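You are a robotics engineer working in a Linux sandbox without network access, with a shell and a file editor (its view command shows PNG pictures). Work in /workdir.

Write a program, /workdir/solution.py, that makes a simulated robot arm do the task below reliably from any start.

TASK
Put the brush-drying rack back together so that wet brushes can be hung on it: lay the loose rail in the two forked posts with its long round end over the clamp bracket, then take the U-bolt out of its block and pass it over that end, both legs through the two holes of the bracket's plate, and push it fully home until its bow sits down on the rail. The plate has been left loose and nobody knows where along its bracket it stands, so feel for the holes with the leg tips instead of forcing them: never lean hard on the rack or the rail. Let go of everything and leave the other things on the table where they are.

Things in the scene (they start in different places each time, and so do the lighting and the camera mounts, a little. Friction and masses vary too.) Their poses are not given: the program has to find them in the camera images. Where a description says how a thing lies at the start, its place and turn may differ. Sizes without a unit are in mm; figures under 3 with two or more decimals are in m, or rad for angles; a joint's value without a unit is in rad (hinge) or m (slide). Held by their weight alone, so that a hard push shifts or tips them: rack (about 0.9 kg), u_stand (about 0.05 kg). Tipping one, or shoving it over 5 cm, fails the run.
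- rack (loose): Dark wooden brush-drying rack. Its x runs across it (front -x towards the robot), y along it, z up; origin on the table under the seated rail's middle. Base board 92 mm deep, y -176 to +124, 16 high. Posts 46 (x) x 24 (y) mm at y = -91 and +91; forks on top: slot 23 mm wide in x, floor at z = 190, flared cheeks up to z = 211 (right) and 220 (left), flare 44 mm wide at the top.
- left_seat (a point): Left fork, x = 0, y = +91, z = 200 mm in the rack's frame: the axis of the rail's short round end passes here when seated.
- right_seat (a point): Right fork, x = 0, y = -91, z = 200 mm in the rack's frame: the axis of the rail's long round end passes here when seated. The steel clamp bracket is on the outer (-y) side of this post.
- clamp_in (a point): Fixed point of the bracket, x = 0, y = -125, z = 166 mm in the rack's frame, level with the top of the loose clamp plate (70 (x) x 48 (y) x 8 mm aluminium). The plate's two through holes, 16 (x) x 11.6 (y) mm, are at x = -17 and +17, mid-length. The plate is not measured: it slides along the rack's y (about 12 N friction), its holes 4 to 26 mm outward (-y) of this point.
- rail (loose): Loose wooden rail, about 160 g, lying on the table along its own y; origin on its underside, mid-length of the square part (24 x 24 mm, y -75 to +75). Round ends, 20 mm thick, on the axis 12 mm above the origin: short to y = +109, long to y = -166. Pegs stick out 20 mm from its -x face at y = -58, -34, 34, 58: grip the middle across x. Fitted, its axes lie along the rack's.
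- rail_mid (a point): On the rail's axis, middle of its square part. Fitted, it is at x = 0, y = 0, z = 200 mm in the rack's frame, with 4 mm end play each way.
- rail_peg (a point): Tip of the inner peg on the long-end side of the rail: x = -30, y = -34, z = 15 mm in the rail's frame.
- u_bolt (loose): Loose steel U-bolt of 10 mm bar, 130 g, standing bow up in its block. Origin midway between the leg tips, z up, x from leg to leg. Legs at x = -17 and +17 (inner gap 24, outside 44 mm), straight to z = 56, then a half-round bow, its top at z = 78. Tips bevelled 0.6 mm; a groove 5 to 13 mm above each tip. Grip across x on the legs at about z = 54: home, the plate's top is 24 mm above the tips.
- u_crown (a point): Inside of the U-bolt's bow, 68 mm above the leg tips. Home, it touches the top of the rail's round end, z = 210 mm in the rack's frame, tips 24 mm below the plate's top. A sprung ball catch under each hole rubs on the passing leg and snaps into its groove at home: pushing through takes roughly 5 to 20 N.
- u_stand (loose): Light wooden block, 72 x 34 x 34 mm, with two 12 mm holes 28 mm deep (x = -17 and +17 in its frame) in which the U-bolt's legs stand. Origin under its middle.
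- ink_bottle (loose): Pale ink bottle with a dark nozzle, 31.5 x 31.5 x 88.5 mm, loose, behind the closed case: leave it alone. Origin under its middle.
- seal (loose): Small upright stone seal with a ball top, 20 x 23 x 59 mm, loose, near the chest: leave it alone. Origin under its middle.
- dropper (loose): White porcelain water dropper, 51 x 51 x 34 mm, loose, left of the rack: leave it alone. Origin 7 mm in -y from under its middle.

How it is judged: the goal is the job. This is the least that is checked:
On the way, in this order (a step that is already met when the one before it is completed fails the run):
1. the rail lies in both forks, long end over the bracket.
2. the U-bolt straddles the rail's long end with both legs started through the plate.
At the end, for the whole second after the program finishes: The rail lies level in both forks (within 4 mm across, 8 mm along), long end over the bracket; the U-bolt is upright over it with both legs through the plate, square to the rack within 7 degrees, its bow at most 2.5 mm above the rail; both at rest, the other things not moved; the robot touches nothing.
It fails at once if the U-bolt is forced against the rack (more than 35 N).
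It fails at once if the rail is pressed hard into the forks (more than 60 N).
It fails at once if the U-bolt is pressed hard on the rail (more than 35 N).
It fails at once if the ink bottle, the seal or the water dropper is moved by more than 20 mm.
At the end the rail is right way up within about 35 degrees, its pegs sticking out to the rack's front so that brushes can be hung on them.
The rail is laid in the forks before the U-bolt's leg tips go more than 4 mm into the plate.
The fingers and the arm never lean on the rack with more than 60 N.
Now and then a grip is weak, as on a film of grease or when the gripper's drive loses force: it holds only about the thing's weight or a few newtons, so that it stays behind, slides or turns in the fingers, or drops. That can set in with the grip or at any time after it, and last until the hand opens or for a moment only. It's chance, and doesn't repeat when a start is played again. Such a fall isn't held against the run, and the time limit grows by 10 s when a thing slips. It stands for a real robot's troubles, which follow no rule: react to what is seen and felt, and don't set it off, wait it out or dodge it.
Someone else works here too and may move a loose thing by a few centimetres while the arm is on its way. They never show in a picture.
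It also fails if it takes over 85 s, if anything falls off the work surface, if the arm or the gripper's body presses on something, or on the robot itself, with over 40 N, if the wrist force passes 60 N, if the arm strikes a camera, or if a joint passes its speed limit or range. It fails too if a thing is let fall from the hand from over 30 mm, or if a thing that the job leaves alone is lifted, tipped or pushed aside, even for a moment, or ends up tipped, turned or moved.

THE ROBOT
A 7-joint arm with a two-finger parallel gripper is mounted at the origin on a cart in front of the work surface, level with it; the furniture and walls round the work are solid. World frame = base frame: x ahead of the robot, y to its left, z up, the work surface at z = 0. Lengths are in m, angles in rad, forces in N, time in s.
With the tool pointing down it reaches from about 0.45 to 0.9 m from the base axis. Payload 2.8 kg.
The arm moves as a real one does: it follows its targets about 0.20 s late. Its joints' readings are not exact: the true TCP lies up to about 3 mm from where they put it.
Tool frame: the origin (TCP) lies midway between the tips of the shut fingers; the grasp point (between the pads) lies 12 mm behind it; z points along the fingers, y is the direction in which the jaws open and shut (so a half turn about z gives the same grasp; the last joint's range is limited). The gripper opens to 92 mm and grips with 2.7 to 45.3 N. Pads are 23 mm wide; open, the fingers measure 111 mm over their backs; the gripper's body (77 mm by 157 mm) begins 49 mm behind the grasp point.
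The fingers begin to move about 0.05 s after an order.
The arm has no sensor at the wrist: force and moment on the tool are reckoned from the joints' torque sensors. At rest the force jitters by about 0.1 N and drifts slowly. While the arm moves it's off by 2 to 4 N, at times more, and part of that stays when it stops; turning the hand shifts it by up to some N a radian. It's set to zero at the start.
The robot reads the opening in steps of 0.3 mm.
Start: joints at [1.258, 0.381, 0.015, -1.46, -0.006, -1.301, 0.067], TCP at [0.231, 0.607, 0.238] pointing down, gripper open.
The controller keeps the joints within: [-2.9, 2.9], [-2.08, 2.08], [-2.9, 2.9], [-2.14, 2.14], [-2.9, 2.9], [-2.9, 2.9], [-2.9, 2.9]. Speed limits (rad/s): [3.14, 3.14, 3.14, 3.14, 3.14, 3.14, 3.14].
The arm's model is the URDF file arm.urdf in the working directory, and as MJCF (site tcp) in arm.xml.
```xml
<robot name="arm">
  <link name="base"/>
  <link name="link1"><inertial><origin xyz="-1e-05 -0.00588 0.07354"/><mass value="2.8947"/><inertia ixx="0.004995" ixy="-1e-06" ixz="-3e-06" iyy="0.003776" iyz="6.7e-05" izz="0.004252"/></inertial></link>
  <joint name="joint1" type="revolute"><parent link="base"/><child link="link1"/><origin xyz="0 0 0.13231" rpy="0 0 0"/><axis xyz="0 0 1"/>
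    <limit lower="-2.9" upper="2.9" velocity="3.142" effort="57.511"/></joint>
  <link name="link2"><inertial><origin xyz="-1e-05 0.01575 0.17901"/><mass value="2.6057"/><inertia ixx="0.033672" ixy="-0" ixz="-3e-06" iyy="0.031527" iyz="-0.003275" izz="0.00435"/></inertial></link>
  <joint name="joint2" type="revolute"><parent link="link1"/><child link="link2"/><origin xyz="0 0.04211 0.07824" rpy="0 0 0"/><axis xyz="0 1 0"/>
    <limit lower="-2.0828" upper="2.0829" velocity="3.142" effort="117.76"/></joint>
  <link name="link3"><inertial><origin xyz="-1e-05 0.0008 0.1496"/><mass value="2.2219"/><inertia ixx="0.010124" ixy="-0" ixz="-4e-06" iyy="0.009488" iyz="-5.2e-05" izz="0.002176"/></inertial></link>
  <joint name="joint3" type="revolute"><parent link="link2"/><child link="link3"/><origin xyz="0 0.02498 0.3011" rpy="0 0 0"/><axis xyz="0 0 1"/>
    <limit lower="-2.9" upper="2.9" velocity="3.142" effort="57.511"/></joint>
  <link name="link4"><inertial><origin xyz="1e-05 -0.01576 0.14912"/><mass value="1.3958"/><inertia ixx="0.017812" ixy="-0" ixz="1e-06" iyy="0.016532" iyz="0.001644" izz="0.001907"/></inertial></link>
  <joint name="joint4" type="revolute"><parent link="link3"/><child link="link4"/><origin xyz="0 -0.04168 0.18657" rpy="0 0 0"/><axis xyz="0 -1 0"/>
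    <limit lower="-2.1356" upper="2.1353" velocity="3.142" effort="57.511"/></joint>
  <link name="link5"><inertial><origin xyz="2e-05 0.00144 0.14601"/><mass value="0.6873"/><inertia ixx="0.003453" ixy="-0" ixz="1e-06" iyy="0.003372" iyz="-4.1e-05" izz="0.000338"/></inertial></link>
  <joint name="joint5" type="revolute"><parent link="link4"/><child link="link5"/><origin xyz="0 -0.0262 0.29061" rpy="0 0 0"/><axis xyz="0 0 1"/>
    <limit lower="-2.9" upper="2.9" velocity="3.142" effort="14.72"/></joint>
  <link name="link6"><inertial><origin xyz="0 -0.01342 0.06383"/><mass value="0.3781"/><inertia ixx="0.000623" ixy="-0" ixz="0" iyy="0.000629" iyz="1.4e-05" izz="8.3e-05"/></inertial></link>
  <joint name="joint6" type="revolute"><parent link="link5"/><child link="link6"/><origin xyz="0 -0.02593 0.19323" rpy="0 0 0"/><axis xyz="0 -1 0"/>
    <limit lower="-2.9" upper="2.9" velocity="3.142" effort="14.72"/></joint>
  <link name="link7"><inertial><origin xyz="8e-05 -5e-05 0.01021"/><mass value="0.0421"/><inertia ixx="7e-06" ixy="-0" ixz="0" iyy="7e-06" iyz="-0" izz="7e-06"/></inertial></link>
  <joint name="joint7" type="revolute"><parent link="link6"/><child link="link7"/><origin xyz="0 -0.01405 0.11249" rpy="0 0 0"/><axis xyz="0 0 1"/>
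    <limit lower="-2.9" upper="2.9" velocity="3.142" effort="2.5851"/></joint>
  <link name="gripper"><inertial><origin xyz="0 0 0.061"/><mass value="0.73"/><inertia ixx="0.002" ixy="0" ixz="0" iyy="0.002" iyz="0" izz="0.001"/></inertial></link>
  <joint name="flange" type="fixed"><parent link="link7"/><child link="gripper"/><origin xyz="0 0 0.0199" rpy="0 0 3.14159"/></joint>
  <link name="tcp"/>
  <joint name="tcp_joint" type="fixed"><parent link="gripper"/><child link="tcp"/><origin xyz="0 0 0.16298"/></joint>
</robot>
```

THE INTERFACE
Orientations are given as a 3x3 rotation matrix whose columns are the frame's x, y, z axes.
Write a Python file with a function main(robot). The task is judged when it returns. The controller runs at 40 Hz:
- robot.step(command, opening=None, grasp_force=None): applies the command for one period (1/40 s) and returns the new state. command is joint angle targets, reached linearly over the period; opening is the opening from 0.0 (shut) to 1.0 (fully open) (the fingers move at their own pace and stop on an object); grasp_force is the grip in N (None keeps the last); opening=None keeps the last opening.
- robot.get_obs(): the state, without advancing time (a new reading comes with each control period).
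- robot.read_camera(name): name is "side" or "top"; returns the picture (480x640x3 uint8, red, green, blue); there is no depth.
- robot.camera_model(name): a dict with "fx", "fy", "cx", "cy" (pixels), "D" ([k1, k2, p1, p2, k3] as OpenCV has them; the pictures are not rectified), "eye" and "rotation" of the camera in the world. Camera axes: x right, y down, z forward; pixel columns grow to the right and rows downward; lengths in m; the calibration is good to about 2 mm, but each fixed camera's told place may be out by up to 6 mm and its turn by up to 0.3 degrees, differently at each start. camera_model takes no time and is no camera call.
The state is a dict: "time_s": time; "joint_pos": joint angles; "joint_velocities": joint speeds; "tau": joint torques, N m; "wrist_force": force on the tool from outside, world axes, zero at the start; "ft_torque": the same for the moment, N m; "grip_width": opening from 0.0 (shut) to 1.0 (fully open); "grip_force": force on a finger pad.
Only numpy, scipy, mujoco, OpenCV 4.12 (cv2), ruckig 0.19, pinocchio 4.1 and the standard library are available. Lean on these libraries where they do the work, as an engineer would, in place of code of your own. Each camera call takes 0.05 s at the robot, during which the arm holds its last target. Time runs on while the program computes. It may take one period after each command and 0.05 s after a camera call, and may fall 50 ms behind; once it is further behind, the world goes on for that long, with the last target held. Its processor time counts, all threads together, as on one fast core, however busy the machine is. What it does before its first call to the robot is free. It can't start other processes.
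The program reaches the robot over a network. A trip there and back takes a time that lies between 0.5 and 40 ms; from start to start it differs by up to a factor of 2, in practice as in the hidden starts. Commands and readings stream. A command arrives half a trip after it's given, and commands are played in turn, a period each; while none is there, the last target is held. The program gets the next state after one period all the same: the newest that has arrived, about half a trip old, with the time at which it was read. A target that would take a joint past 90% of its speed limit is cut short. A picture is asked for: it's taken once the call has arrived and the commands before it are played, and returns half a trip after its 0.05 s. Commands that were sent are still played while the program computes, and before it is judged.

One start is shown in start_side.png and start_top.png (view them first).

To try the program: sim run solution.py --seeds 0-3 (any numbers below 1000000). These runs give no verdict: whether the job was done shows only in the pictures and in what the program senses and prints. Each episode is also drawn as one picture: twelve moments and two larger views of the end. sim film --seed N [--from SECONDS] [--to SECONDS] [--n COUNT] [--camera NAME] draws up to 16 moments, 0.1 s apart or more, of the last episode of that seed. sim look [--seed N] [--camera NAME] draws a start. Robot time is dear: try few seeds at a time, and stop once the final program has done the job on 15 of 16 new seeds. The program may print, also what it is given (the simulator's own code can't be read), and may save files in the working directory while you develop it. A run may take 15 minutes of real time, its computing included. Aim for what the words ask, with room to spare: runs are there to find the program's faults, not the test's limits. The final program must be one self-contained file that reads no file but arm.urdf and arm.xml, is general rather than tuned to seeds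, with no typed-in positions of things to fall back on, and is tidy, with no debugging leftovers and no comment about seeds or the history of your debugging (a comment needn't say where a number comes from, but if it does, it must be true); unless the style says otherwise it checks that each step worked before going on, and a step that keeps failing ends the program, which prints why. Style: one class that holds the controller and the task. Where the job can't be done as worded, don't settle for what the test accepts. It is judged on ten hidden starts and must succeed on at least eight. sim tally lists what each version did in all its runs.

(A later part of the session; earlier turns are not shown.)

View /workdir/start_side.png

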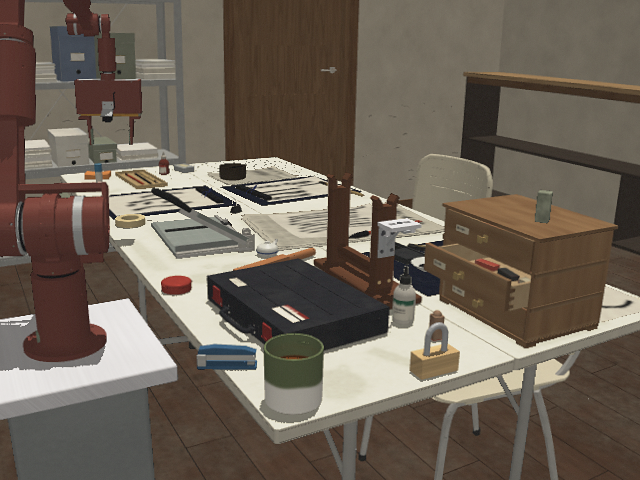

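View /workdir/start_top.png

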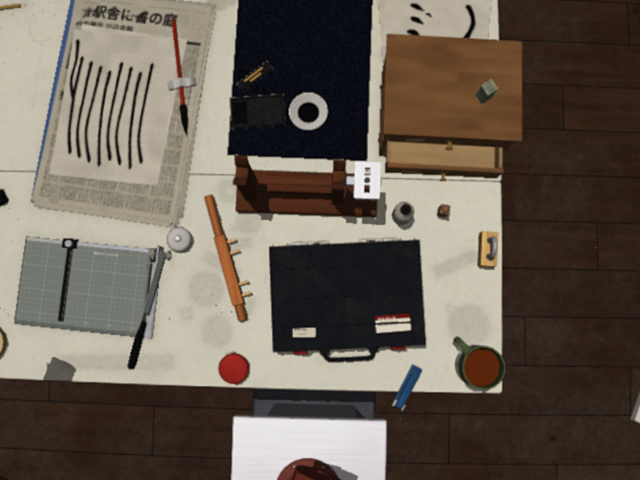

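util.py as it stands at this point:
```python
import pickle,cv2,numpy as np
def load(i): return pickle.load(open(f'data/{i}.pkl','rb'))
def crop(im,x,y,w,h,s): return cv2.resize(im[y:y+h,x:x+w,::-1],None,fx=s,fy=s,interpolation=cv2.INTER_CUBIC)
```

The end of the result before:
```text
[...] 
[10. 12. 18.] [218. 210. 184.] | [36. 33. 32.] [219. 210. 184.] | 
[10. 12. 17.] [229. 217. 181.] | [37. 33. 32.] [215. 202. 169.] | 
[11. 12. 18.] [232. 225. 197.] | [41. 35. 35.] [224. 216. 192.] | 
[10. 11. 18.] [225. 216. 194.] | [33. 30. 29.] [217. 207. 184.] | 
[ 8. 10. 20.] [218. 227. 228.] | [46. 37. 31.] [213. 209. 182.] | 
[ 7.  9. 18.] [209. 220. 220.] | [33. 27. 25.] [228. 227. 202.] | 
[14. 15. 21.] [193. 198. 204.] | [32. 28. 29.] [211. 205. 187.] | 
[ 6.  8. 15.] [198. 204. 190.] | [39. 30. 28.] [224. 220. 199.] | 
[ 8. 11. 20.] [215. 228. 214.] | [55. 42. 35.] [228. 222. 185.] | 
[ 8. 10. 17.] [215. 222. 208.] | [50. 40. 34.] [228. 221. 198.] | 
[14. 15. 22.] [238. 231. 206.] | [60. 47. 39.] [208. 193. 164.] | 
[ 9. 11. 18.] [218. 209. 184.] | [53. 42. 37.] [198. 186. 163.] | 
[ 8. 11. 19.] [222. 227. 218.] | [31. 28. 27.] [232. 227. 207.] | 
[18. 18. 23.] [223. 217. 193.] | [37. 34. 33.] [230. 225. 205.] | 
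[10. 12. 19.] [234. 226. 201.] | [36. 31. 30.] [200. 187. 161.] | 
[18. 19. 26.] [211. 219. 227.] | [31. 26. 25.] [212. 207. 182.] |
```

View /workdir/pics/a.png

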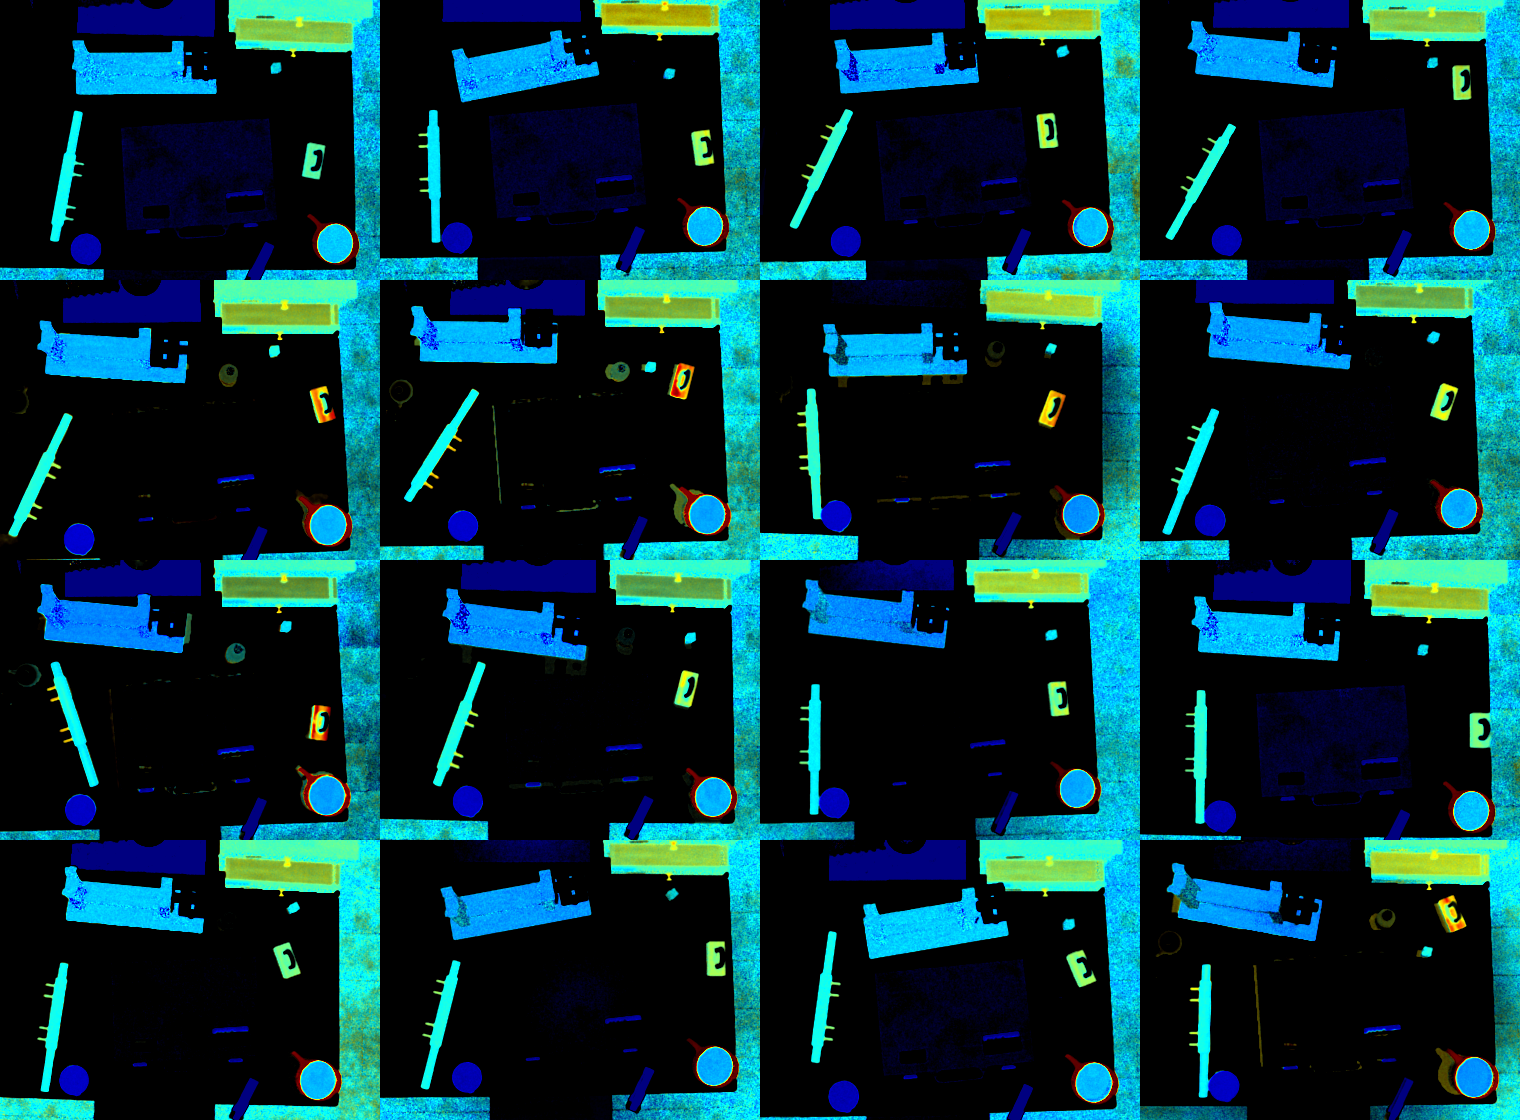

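```bash
cd /workdir; cat > p1.py <<'E'
"""Rebuild the brush-drying rack: rail into the forks, U-bolt through the clamp plate.

One Kalman filter holds the poses of the cameras and the parts and the joint
offsets. It is fed with the outlines of the parts and of the hand, which ties
the cameras to the arm. Every contact is made slowly and watched by force.
"""
from collections import deque, namedtuple
from itertools import product

import cv2
import mujoco
import numpy as np
import ruckig
from numpy.linalg import inv, norm
from scipy.spatial.transform import Rotation

MM, DEG = 1e-3, np.pi / 180
PERIOD = 1 / 40
UP = np.array([0.0, 0.0, 1.0])

CAMERAS = ("top", "side")
FRAMES = CAMERAS + ("hand", "rack", "plate", "rail", "stand", "bolt")
BLOCK = {name: slice(6 * i, 6 * i + 6) for i, name in enumerate(FRAMES)}
JOINTS = slice(6 * len(FRAMES), 6 * len(FRAMES) + 7)

# Hue range (degrees) and least brightness of the woods, after white balance.
WOOD = {"rack": (10, 24, 0.04), "rail": (19, 50, 0.22), "stand": (24, 62, 0.3)}

Solid = namedtuple("Solid", "frame paint round pose half")
Edges = namedtuple("Edges", "point along face_a face_b paint")
Outline = namedtuple("Outline", "point along pixel normal gradient woody")


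def pose(xyz=(0, 0, 0), rotvec=(0, 0, 0)):
    """Homogeneous transform from a translation and a rotation vector."""
    t = np.eye(4)
    t[:3, :3] = cv2.Rodrigues(np.array(rotvec, float))[0]
    t[:3, 3] = xyz
    return t


def shift(x=0.0, y=0.0, z=0.0):
    """Translation given in mm."""
    return pose(np.array([x, y, z]) * MM)


def turn(x=0.0, y=0.0, z=0.0):
    return pose(rotvec=(x, y, z))


def apply(t, points):
    return points @ t[:3, :3].T + t[:3, 3]


def rotvec_of(t):
    return Rotation.from_matrix(t[:3, :3]).as_rotvec()


def yaw_of(t):
    return np.arctan2(t[1, 0], t[0, 0])


def unit(v):
    return v / (norm(v, axis=-1, keepdims=True) + 1e-12)


def ramp(x, low, high):
    return np.clip((x - low) / (high - low), 0, 1)


def box(frame, paint, centre, size, tilt=0.0):
    return Solid(frame, paint, False, shift(*centre) @ turn(y=tilt), np.array(size) * MM / 2)


def rod(frame, paint, start, end, radius):
    start, end = np.array(start, float), np.array(end, float)
    rotation = Rotation.align_vectors([end - start], [UP])[0].as_rotvec()
    half = np.array([radius, radius, norm(end - start) / 2]) * MM
    return Solid(frame, paint, True, pose((start + end) / 2 * MM, rotation), half)


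def scene_solids():
    """Shapes in mm. Those without a paint are rough and only hide what is behind them."""
    solids = [
        rod("link2", "", (0, -110, 0), (0, 80, 0), 80),
        rod("link2", "", (0, 25, 0), (0, 25, 480), 58),
        rod("link4", "", (0, -60, 0), (0, 105, 0), 62),
        rod("link4", "", (0, -26, 0), (0, -26, 305), 36),
        rod("link5", "", (0, 0, 0), (0, 0, 190), 21),
        rod("link6", "", (0, -36, 0), (0, 72, 0), 36),
        rod("link6", "", (0, -14, 0), (0, -14, 134), 25),
        box("hand", "housing", (0, 0, -116), (44, 153, 88)),
        box("hand", "lid", (0, 0, -160), (41, 144, 0.4)),
        box("hand", "", (0, 0, -67), (40, 146, 10)),
        box("hand", "", (-42, 0, -84), (40, 32, 44)),
        box("rack", "walnut", (0, -26, 8), (92, 300, 16)),
        box("rack", "walnut", (0, 0, 36), (16, 158, 40)),
        box("rack", "", (0, -105, 126), (42, 4, 66)),
        box("rack", "", (0, -137, 152), (18, 64, 10)),
        box("plate", "plate edge", (0, 0, -4), (70, 48, 8)),
        box("plate", "plate top", (0, 0, 0), (70, 48, 0.1)),
        rod("plate", "hole", (0, 0, 0), (0, 0, 0.8), 5),
        box("plate", "", (0, 0, -17), (76, 14, 14)),
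        box("rail", "wood rail", (0, 0, 0), (24, 150, 24)),
        rod("rail", "wood rail", (0, 75, 0), (0, 109, 0), 10),
        rod("rail", "wood rail", (0, -75, 0), (0, -166, 0), 10),
        box("stand", "wood block", (0, 0, 17), (72, 34, 34)),
    ]
    solids += [rod("rail", "wood rail", (-12, y, 0), (-31, y, 3), 2.7) for y in (-58, -34, 34, 58)]
    for side, top in ((-1, 211), (1, 220)):
        solids += [
            box(f"finger{side}", "", (0, 5 * side, -31), (23, 10, 62)),
            box("rack", "walnut", (0, 91 * side, 103), (46, 24, 174)),
            box("plate", "hole", (17 * side, 0, 0), (16, 11.6, 0.3)),
            rod("bolt", "steel", (17 * side, 0, 0), (17 * side, 0, 56), 5),
        ]
        for cheek in (-1, 1):
            solids += [
                box("rack", "walnut", (17.25 * cheek, 91 * side, top - 20), (11.5, 24, 20)),
                box("rack", "walnut", (20 * cheek, 91 * side, top - 8), (8, 24, 16), 0.7 * cheek),
            ]
    bow = [(17 * np.cos(a), 0, 56 + 17 * np.sin(a)) for a in np.linspace(0, np.pi, 11)]
    return solids + [rod("bolt", "steel", a, b, 5) for a, b in zip(bow, bow[1:])]


def solid_edges(solid, spacing=3 * MM):
    """Points along a solid's edges, with the two faces that meet there; rods count as prisms."""
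    sides = 20 if solid.round else 4
    angles = (np.arange(sides) + 0.5) * 2 * np.pi / sides
    ring = np.c_[np.cos(angles), np.sin(angles), np.zeros(sides)]
    ring = (ring if solid.round else np.sign(ring)) * solid.half
    faces = unit(np.cross(np.roll(ring, -1, 0) - ring, UP))
    rise, rows = solid.half[2] * UP, []
    for i in range(sides):
        a, b = ring[i - 1], ring[i]
        for start, end, other in ((b - rise, b + rise, faces[i]), (a + rise, b + rise, UP),
                                  (a - rise, b - rise, -UP)):
            count = int(norm(end - start) / spacing + 0.6)
            rows += [(start + (end - start) * (k + 0.5) / count, unit(end - start), faces[i - 1], other)
                     for k in range(count)]
    point, along, face_a, face_b = np.array(rows).transpose(1, 0, 2) @ solid.pose[:3, :3].T
    return Edges(point + solid.pose[:3, 3], along, face_a, face_b, np.full(len(point), solid.paint))


def white_balance(picture):
    """Scale a picture so that the table top is white and its darkest parts are black."""
    picture = picture.astype(np.float32)
    sample = picture[::4, ::4].reshape(-1, 3)
    sample = sample[np.argsort(sample.sum(1))]
    percent = len(sample) // 100
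    white = sample[88 * percent:97 * percent].mean(0)
    black = (sample[percent // 2:3 * percent].mean(0) / white).min()
    return (picture / white - black) / (1 - black)


class RackAssembler:
    def __init__(self, robot):
        self.robot = robot
        self.build_scene()
        self.lens, self.local = {}, {name: np.eye(4) for name in FRAMES}
        self.parent = dict.fromkeys(FRAMES)
        self.covariance = np.zeros((JOINTS.stop, JOINTS.stop))
        self.covariance[JOINTS, JOINTS] = np.eye(7) * 0.002 ** 2
        self.joint_offset = np.zeros(7)
        for name in CAMERAS:
            told = robot.camera_model(name)
            matrix = np.array([[told["fx"], 0, told["cx"]], [0, told["fy"], told["cy"]], [0, 0, 1]])
            self.lens[name] = matrix, np.array(told["D"], float)
            mount = pose(told["eye"], rotvec_of(np.array(told["rotation"])))
            self.assume(name, None, mount, (4, 4, 4, 0.2, 0.2, 0.2))
        self.assume("hand", "tcp", np.eye(4), (0, 0, 0, 0, 0, 0))
        self.pictures = {}
        self.state = robot.get_obs()
        self.target = np.array(self.state["joint_pos"])
        self.forces = deque([np.zeros(3)], maxlen=8)

    # ---- The scene and its estimate ----

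    def build_scene(self):
        """Add the solids to the arm's model, which then serves for kinematics and lines of sight."""
        self.solids = scene_solids()
        spec = mujoco.MjSpec.from_file("arm.xml")
        for name in FRAMES[2:] + ("finger-1", "finger1"):
            spec.worldbody.add_body(name=name, mocap=True)
        for i, solid in enumerate(self.solids):
            kind = mujoco.mjtGeom.mjGEOM_CYLINDER if solid.round else mujoco.mjtGeom.mjGEOM_BOX
            spec.body(solid.frame).add_geom(
                name=str(i), type=kind, size=np.roll(solid.half, -1) if solid.round else solid.half,
                pos=solid.pose[:3, 3], quat=np.roll(Rotation.from_matrix(solid.pose[:3, :3]).as_quat(), 1))
        self.model = spec.compile()
        self.data = mujoco.MjData(self.model)
        geoms = [self.solids[int(self.model.geom(i).name)] for i in range(self.model.ngeom)]
        self.geom_paint = np.array([solid.paint for solid in geoms] + ["background"])
        self.solid_points = [solid_edges(solid).point for solid in self.solids]
        self.edges = {}
        for name in FRAMES[2:]:
            parts = [solid_edges(s) for s in self.solids if s.frame == name and s.paint]
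            self.edges[name] = Edges(*map(np.concatenate, zip(*parts)))

    def tcp(self, joints):
        self.data.qpos[:] = joints + self.joint_offset
        mujoco.mj_kinematics(self.model, self.data)
        t = np.eye(4)
        t[:3, :3], t[:3, 3] = self.data.site_xmat[0].reshape(3, 3), self.data.site_xpos[0]
        return t

    def world(self, name):
        """Estimated pose of a frame in the world."""
        if name is None:
            return np.eye(4)
        if name == "tcp":
            return self.tcp(self.state["joint_pos"])
        return self.world(self.parent[name]) @ self.local[name]

    def relative(self, name, other):
        return inv(self.world(other)) @ self.world(name)

    def assume(self, name, parent, local, sigma):
        """Start a frame's estimate afresh; sigma is in mm and degrees, about its own axes."""
        self.parent[name], self.local[name] = parent, local
        self.covariance[BLOCK[name], :] = self.covariance[:, BLOCK[name]] = 0
        self.doubt(name, sigma)

    def doubt(self, name, sigma):
        self.covariance[BLOCK[name], BLOCK[name]] += np.diag((np.repeat([MM, DEG], 3) * sigma) ** 2)

    def pose_scene(self):
        placed = {name: self.world(name) for name in FRAMES[2:]}
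        for side in (-1, 1):
            placed[f"finger{side}"] = placed["hand"] @ shift(y=side * self.gap() / 2)
        for name, t in placed.items():
            index = self.model.body(name).mocapid[0]
            self.data.mocap_pos[index] = t[:3, 3]
            mujoco.mju_mat2Quat(self.data.mocap_quat[index], t[:3, :3].ravel())
        self.tcp(self.state["joint_pos"])

    def gap(self):
        """Opening of the fingers in mm."""
        return self.state["grip_width"] * 92

    # ---- Seeing ----

    def project(self, camera, points):
        matrix, (k1, k2, p1, p2, k3) = self.lens[camera]
        seen = apply(inv(self.local[camera]), points)
        x, y = seen[..., 0] / seen[..., 2], seen[..., 1] / seen[..., 2]
        r = np.minimum(x * x + y * y, 1)
        gain = 1 + r * (k1 + r * (k2 + r * k3)) + 2 * (p1 * y + p2 * x)
        return np.stack([x * gain + p2 * r, y * gain + p1 * r], -1) * matrix.diagonal()[:2] + matrix[:2, 2]

    def rays(self, camera, pixels):
        flat = cv2.undistortPoints(np.array(pixels, float).reshape(-1, 1, 2), *self.lens[camera])[:, 0]
        return np.c_[flat, np.ones(len(flat))] @ self.local[camera][:3, :3].T

    def paint_at(self, camera, pixels):
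        rays = self.rays(camera, pixels)
        hit, distance = np.zeros(len(rays), np.int32), np.zeros(len(rays))
        mujoco.mj_multiRay(self.model, self.data, self.local[camera][:3, 3].copy(), rays.ravel(),
                           None, True, -1, hit, distance, None, len(rays), 5.0)
        return self.geom_paint[hit]

    def outline(self, name, camera):
        """The points of a frame's outline that the camera should see clearly."""
        self.pose_scene()
        t, edges = self.world(name), self.edges[name]
        sight = edges.point - apply(inv(t), self.local[camera][:3, 3])
        rim = np.sum(sight * edges.face_a, 1) * np.sum(sight * edges.face_b, 1) < 0
        if name == "rack" and camera == "side":
            rim &= edges.point[:, 2] > 80 * MM  # the things on the table hide its foot
        edges = Edges(*(column[rim] for column in edges))
        outward = unit(np.cross(edges.along, sight[rim]))
        outward *= np.sign(np.sum(outward * (edges.face_a + edges.face_b), 1, keepdims=True))
        point, along, outward = apply(t, edges.point), edges.along @ t[:3, :3].T, outward @ t[:3, :3].T
        pixel = self.project(camera, point)
        normal = unit(self.project(camera, point + MM * along) - pixel)[:, ::-1] * (1, -1)
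        scale = np.sum((self.project(camera, point + MM * outward) - pixel) * normal, 1, keepdims=True) / MM
        normal *= np.sign(scale)
        inner, inside, outside, outer = (self.paint_at(camera, pixel + k * normal) for k in (-2, -0.5, 0.5, 2))
        clear = (inner == edges.paint) & (inside == inner) & (outside == outer) & (outer != inner) & (outer != "")
        clear &= np.all((pixel > 12) & (pixel < (628, 468)), 1)
        woody = np.char.startswith(edges.paint, "wood")
        return Outline(*(column[clear] for column in (point, along, pixel, normal, outward * abs(scale), woody)))

    def contrast(self, camera, pixels, normals, woody):
        """Edge strength at (points x trials) pixels. Light wood goes by its colour, which shadows lack."""
        inside, outside = (cv2.remap(self.pictures[camera], (pixels + k * normals).astype(np.float32), None,
                                     cv2.INTER_LINEAR) for k in (-0.9, 0.9))
        step = inside - outside
        return np.where(woody[:, None], np.maximum(step[..., 0] - step[..., 2], 0), norm(step, axis=-1))

    def jacobian(self, name, camera, outline):
        """Motion of the outline along its normals, in pixels, per unit of each estimated quantity."""
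        jacobian = np.zeros((len(outline.point), JOINTS.stop))
        chain = [(camera, -1)]
        while name in FRAMES:
            chain.append((name, 1))
            name = self.parent[name]
        for frame, sign in chain:
            t = self.world(frame)
            moment = np.cross(outline.point - t[:3, 3], outline.gradient)
            jacobian[:, BLOCK[frame]] = sign * np.c_[outline.gradient @ t[:3, :3], moment @ t[:3, :3]]
        if name == "tcp":
            swept = np.cross(self.data.xaxis, outline.point[:, None] - self.data.xanchor)
            jacobian[:, JOINTS] = np.einsum("pjk,pk->pj", swept, outline.gradient)
        return jacobian

    def match(self, camera, outline, reach):
        """Slide the outline by up to reach pixels onto the picture's edges; gives their offsets and weights."""
        offsets = np.arange(-reach - 3, reach + 3.1, 0.25)
        normals = outline.normal[:, None]
        strength = self.contrast(camera, outline.pixel[:, None] + offsets[:, None] * normals, normals, outline.woody)
        strength = cv2.GaussianBlur(strength, (7, 1), 1.5)
        rows = np.arange(len(strength))
        slides = np.array(list(product(np.arange(-reach, reach + 0.1, 0.5), repeat=2)))
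        slides = slides[norm(slides, axis=1) <= reach]
        columns = np.rint((slides @ outline.normal.T - offsets[0]) * 4).astype(int)
        votes = (strength / (strength + 0.15))[rows, columns].mean(1)
        expected = columns[np.argmax(votes - 0.04 * (norm(slides, axis=1) / (reach + 1)) ** 2)]
        window = strength[rows[:, None], expected[:, None] + np.arange(-7, 8)]
        peak = window.argmax(1) - 7
        return offsets[expected + peak], ramp(window.max(1), 0.04, 0.1) * (abs(peak) < 7)

    def fit(self, name, camera):
        """Iterated Kalman update with one outline. Gives the share of it that the picture bears out."""
        prior, prior_offset = dict(self.local), self.joint_offset
        covariance = np.pad(self.covariance, (0, 2))
        covariance[-2:, -2:] = np.eye(2) * 0.2 ** 2  # a pixel error common to the whole outline
        change = np.zeros(len(covariance))
        for first in (True, False):
            outline = self.outline(name, camera)
            if len(outline.point) < 12:
                self.local, self.joint_offset = prior, prior_offset
                return np.nan
            jacobian = np.c_[self.jacobian(name, camera, outline), outline.normal]
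            spread = np.sqrt(np.sum(jacobian @ covariance * jacobian, 1)).max()
            offset, trust = self.match(camera, outline, min(14, int(3 * spread) + 2) if first else 0)
            innovation, weight = offset + jacobian @ change, trust
            for _ in range(4):
                weighted = jacobian.T * weight / 0.8 ** 2
                posterior = np.linalg.solve(np.eye(len(change)) + covariance @ weighted @ jacobian, covariance)
                change = posterior @ (weighted @ innovation)
                residual = innovation - jacobian @ change
                weight = trust / (1 + (residual / 0.6) ** 2)
            self.local = {f: prior[f] @ pose(*change[BLOCK[f]].reshape(2, 3)) for f in FRAMES}
            self.joint_offset = prior_offset + change[JOINTS]
        support = np.mean(trust * (abs(residual) < 0.8))
        if support > 0.4:
            self.covariance = (posterior + posterior.T)[:-2, :-2] / 2
        else:
            self.local, self.joint_offset = prior, prior_offset
        return support

    def silhouette(self, solids, placing, corner, shape):
        """Mask of solids in a window of the top picture; placing gives the pose of each one's frame."""
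        mask = np.zeros(shape, np.uint8)
        for solid in solids:
            angles = np.arange(1, 8, 1 if solid.round else 2) * np.pi / 4
            ring = np.c_[np.cos(angles), np.sin(angles)]
            ring = np.r_[ring, [[1, 0]]] if solid.round else np.sign(ring)
            points = np.array([(x, y, z) for x, y in ring for z in (-1, 1)]) * solid.half
            pixels = self.project("top", apply(placing(solid.frame) @ solid.pose, points)) - corner
            cv2.fillConvexPoly(mask, cv2.convexHull(np.rint(pixels * 16).astype(np.int32)), 1, shift=4)
        return mask

    def wood_map(self, name):
        """Top picture as +1 where it has the colour of this part, -1 where not, 0 behind the robot."""
        smooth = cv2.GaussianBlur(np.clip(self.pictures["top"], 0, 2) + 0.03, (0, 0), 0.6)
        hue, saturation, value = cv2.split(cv2.cvtColor(smooth, cv2.COLOR_RGB2HSV))
        low, high, dark = WOOD[name]
        likeness = (ramp(hue, low - 2, low + 2) * ramp(hue, high + 2, high - 2)
                    * ramp(saturation, 0.2, 0.4) * ramp(value, 0.7 * dark, 1.3 * dark))
        self.pose_scene()
        robot = [s for s in self.solids if s.frame.startswith(("link", "hand", "finger"))]
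        hidden = self.silhouette(robot, self.body_pose, (0, 0), hue.shape)
        return ((2 * likeness - 1) * (1 - hidden)).astype(np.float32)

    def body_pose(self, name):
        body = self.data.body(name)
        return pose(body.xpos, rotvec_of(body.xmat.reshape(3, 3)))

    def slide_template(self, name, guess, wood, reach):
        """Slide a part's shape over the wood map by up to reach pixels; gives the best score and pose."""
        pixels = self.project("top", apply(guess, self.edges[name].point[::7]))
        corner = pixels.min(0).astype(int) - 8
        size = pixels.max(0).astype(int) + 9 - corner
        mask = self.silhouette([s for s in self.solids if s.frame == name], lambda _: guess, corner, size[::-1])
        ring = cv2.dilate(mask, np.ones((9, 9))) - mask
        template = (mask / mask.sum() - ring / ring.sum()).astype(np.float32) / 2
        low = np.maximum(corner - reach, 0)
        window = wood[low[1]:max(0, corner[1] + size[1] + reach), low[0]:max(0, corner[0] + size[0] + reach)]
        if np.any(window.shape < size[::-1]):
            return -1.0, guess
        _, score, _, best = cv2.minMaxLoc(cv2.matchTemplate(window, template, cv2.TM_CCORR))
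        ray = self.rays("top", self.project("top", guess[:3, 3]) + low + best - corner)[0]
        eye = self.local["top"][:3, 3]
        return score, pose(eye + ray * (guess[2, 3] - eye[2]) / ray[2], rotvec_of(guess))

    def detect(self, name, guess, anywhere):
        """Find a wooden part by colour and shape, at the height and lean of a guess: near it or anywhere."""
        wood = self.wood_map(name)

        def turned(start, degrees, reach):
            found = [self.slide_template(name, pose(start[:3, 3], (0, 0, a * DEG)) @ pose(rotvec=rotvec_of(start)),
                                         wood, reach) for a in degrees]
            return sorted(found, key=lambda item: -item[0])

        rough = turned(guess, range(0, 360, 8), 640)[:5] if anywhere else turned(guess, range(-24, 25, 8), 36)[:1]
        return max((turned(start, np.arange(-6, 6.1, 1.5), 10)[0] for _, start in rough), key=lambda item: item[0])
E
cat > off.py <<'E'
from util import *
class Fake:
    def __init__(s,d): s.d=d
    def camera_model(s,n): return s.d[n+'_m']
    def get_obs(s): return s.d['obs']
def overlay(A,raw,cam,names,centre,w=100,s=5):
    u=A.project(cam,centre).astype(int)-w//2; u=np.clip(u,0,(640-w,480-w))
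    im=crop((255*(raw/255.)**.75).astype(np.uint8),*u,w,w,s)
    for n in names:
        for p in A.outline(n,cam).pixel: cv2.circle(im,tuple(((p-u+.5)*s).astype(int)),1,(0,255,0),-1)
    return im
E
cat > t1.py <<'E'
from off import *; from p1 import *; import time
np.set_printoptions(precision=2,suppress=True,linewidth=200)
ims=[]
for i in range(16):
    d=load(i); A=RackAssembler(Fake(d)); t0=time.process_time(); A.pictures={c:white_balance(d[c]) for c in CAMERAS}
    out=[A.fit('hand','side')]
    for n,z in (('rack',0),('rail',12),('stand',0)):
        sc,T=A.detect(n,shift(550,0,z),True); A.assume(n,None,T,(8,8,0,0,0,3)); out+=[n,round(sc,2),(T[:2,3]*1e3).round(),round(yaw_of(T)/DEG)]
    A.assume('plate','rack',shift(0,-140,166),(.2,7,0,0,0,0)); A.assume('bolt','stand',shift(z=6),(.5,.5,0,1,0,1))
    t1=time.process_time()
    f=np.array([A.fit(n,c) for n in ('rack','plate','stand','bolt') for c in CAMERAS]+[A.fit('rail','top')])
    print(i,*out,f,A.local['plate'][:2,3]*1e3,'%.2f %.2f'%(t1-t0,time.process_time()-t1))
    ims.append(np.hstack([overlay(A,d[c],c,FRAMES[3:],apply(A.world(n),np.array(p)),w,480//w) for n,p,w in (('plate',(0,.03,0),80),('stand',(0,0,.04),80)) for c in CAMERAS]))
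cv2.imwrite('pics/a.png',np.vstack([ims[i] for i in (0,2,6,11)]))
E
OMP_NUM_THREADS=1 python t1.py
```

View /workdir/pics/a.png

```text
0 0.79518074 rack 0.78 [623.  66.] 0 rail 0.84 [375. 210.] 80 stand 0.6 [ 436. -311.] 170 [0.98 0.73 0.8  0.88 0.74 1.   0.72 0.88 0.77] [   0.04 -143.87] 0.93 0.11
1 0.6292135 rack 0.78 [594.  46.] 10 rail 0.79 [401. 213.] -89 stand 0.66 [ 421. -346.] -174 [0.94 0.75 0.88 0.93 0.7  1.   0.94 0.92 0.61] [   0.05 -143.41] 1.08 0.11
2 0.7752809 rack 0.75 [619.  48.] 2 rail 0.85 [434. 199.] -117 stand 0.71 [ 475. -271.] 4 [0.98 0.78 0.73 0.77 0.93 1.   0.69 0.9  0.59] [   0.07 -133.53] 1.12 0.12
3 0.7777778 rack 0.75 [634.  96.] -6 rail 0.79 [399. 194.] -118 stand 0.61 [ 576. -348.] 178 [0.91 0.75 0.94 0.82 0.75 1.   0.89 0.64 0.5 ] [   0.02 -137.04] 0.73 0.07
4 0.7111111 rack 0.77 [622. 102.] -4 rail 0.87 [354. 252.] 64 stand 0.65 [ 505. -350.] -165 [0.89 0.7  0.8  0.86 0.74 0.99 0.96 0.92 0.62] [   0.02 -130.34] 0.65 0.07
5 0.625 rack 0.75 [643. 129.] -3 rail 0.85 [396. 221.] 58 stand 0.73 [ 546. -307.] 163 [0.92 0.77 0.94 0.92 0.48 0.92 0.71 0.74 0.63] [  -0.01 -137.33] 0.91 0.11
6 0.7888889 rack 0.75 [594.  64.] 2 rail 0.83 [408. 213.] -85 stand 0.66 [ 485. -292.] -22 [0.98 0.66 0.67 0.76 0.53 0.98 0.69 0.74 0.49] [   0.02 -145.51] 0.91 0.10
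7 0.67469877 rack 0.77 [623.  35.] -7 rail 0.84 [380. 188.] -112 stand 0.68 [ 488. -329.] -24 [0.92 0.75 0.97 0.9  0.53 0.84 0.69 0.76 0.43] [  -0.02 -141.87] 0.98 0.10
8 0.60674155 rack 0.75 [640. 104.] -7 rail 0.87 [455. 178.] -72 stand 0.65 [ 415. -349.] 170 [0.9  0.78 0.83 0.87 0.68 0.99 0.96 0.92 0.66] [  -0.02 -147.69] 0.99 0.11
9 0.8518519 rack 0.75 [624.  88.] -7 rail 0.87 [392. 193.] 70 stand 0.68 [ 496. -297.] -13 [0.91 0.73 0.85 0.71 0.6  1.   0.64 0.73 0.61] [  -0.03 -149.36] 0.98 0.11
10 0.7804878 rack 0.75 [640.  87.] -8 rail 0.81 [393. 204.] -92 stand 0.67 [ 454. -317.] 3 [0.92 0.78 0.89 0.96 0.8  1.   0.8  0.87 0.46] [  -0.02 -139.67] 0.89 0.08
11 0.6987952 rack 0.76 [620.  92.] -3 rail 0.82 [391. 204.] -89 stand 0.69 [ 422. -376.] 2 [0.91 0.8  0.67 0.87 1.   1.   0.77 0.88 0.6 ] [   0.03 -135.04] 0.97 0.10
12 0.6853933 rack 0.76 [627.  72.] -5 rail 0.81 [391. 208.] -96 stand 0.66 [ 513. -280.] -156 [0.94 0.63 0.7  0.82 0.75 0.98 0.74 0.79 0.43] [   0.03 -144.31] 0.97 0.08
13 0.6375 rack 0.76 [605.  76.] 10 rail 0.8 [392. 210.] -104 stand 0.65 [ 489. -361.] -2 [0.97 0.8  0.91 0.77 0.61 1.   0.88 0.82 0.47] [   0.01 -137.42] 0.69 0.08
14 0.6625 rack 0.8 [593.  -5.] 8 rail 0.81 [424. 209.] 83 stand 0.64 [ 500. -331.] 22 [0.97 0.71 0.96 0.91 0.81 1.   0.75 0.8  0.58] [   0.   -136.23] 0.72 0.07
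15 0.79545456 rack 0.73 [624. 138.] -11 rail 0.81 [392. 205.] -89 stand 0.67 [ 601. -310.] -158 [0.98 0.73 0.76 0.79 0.72 1.   0.77 0.87 0.54] [  -0.01 -138.52] 0.72 0.09
```

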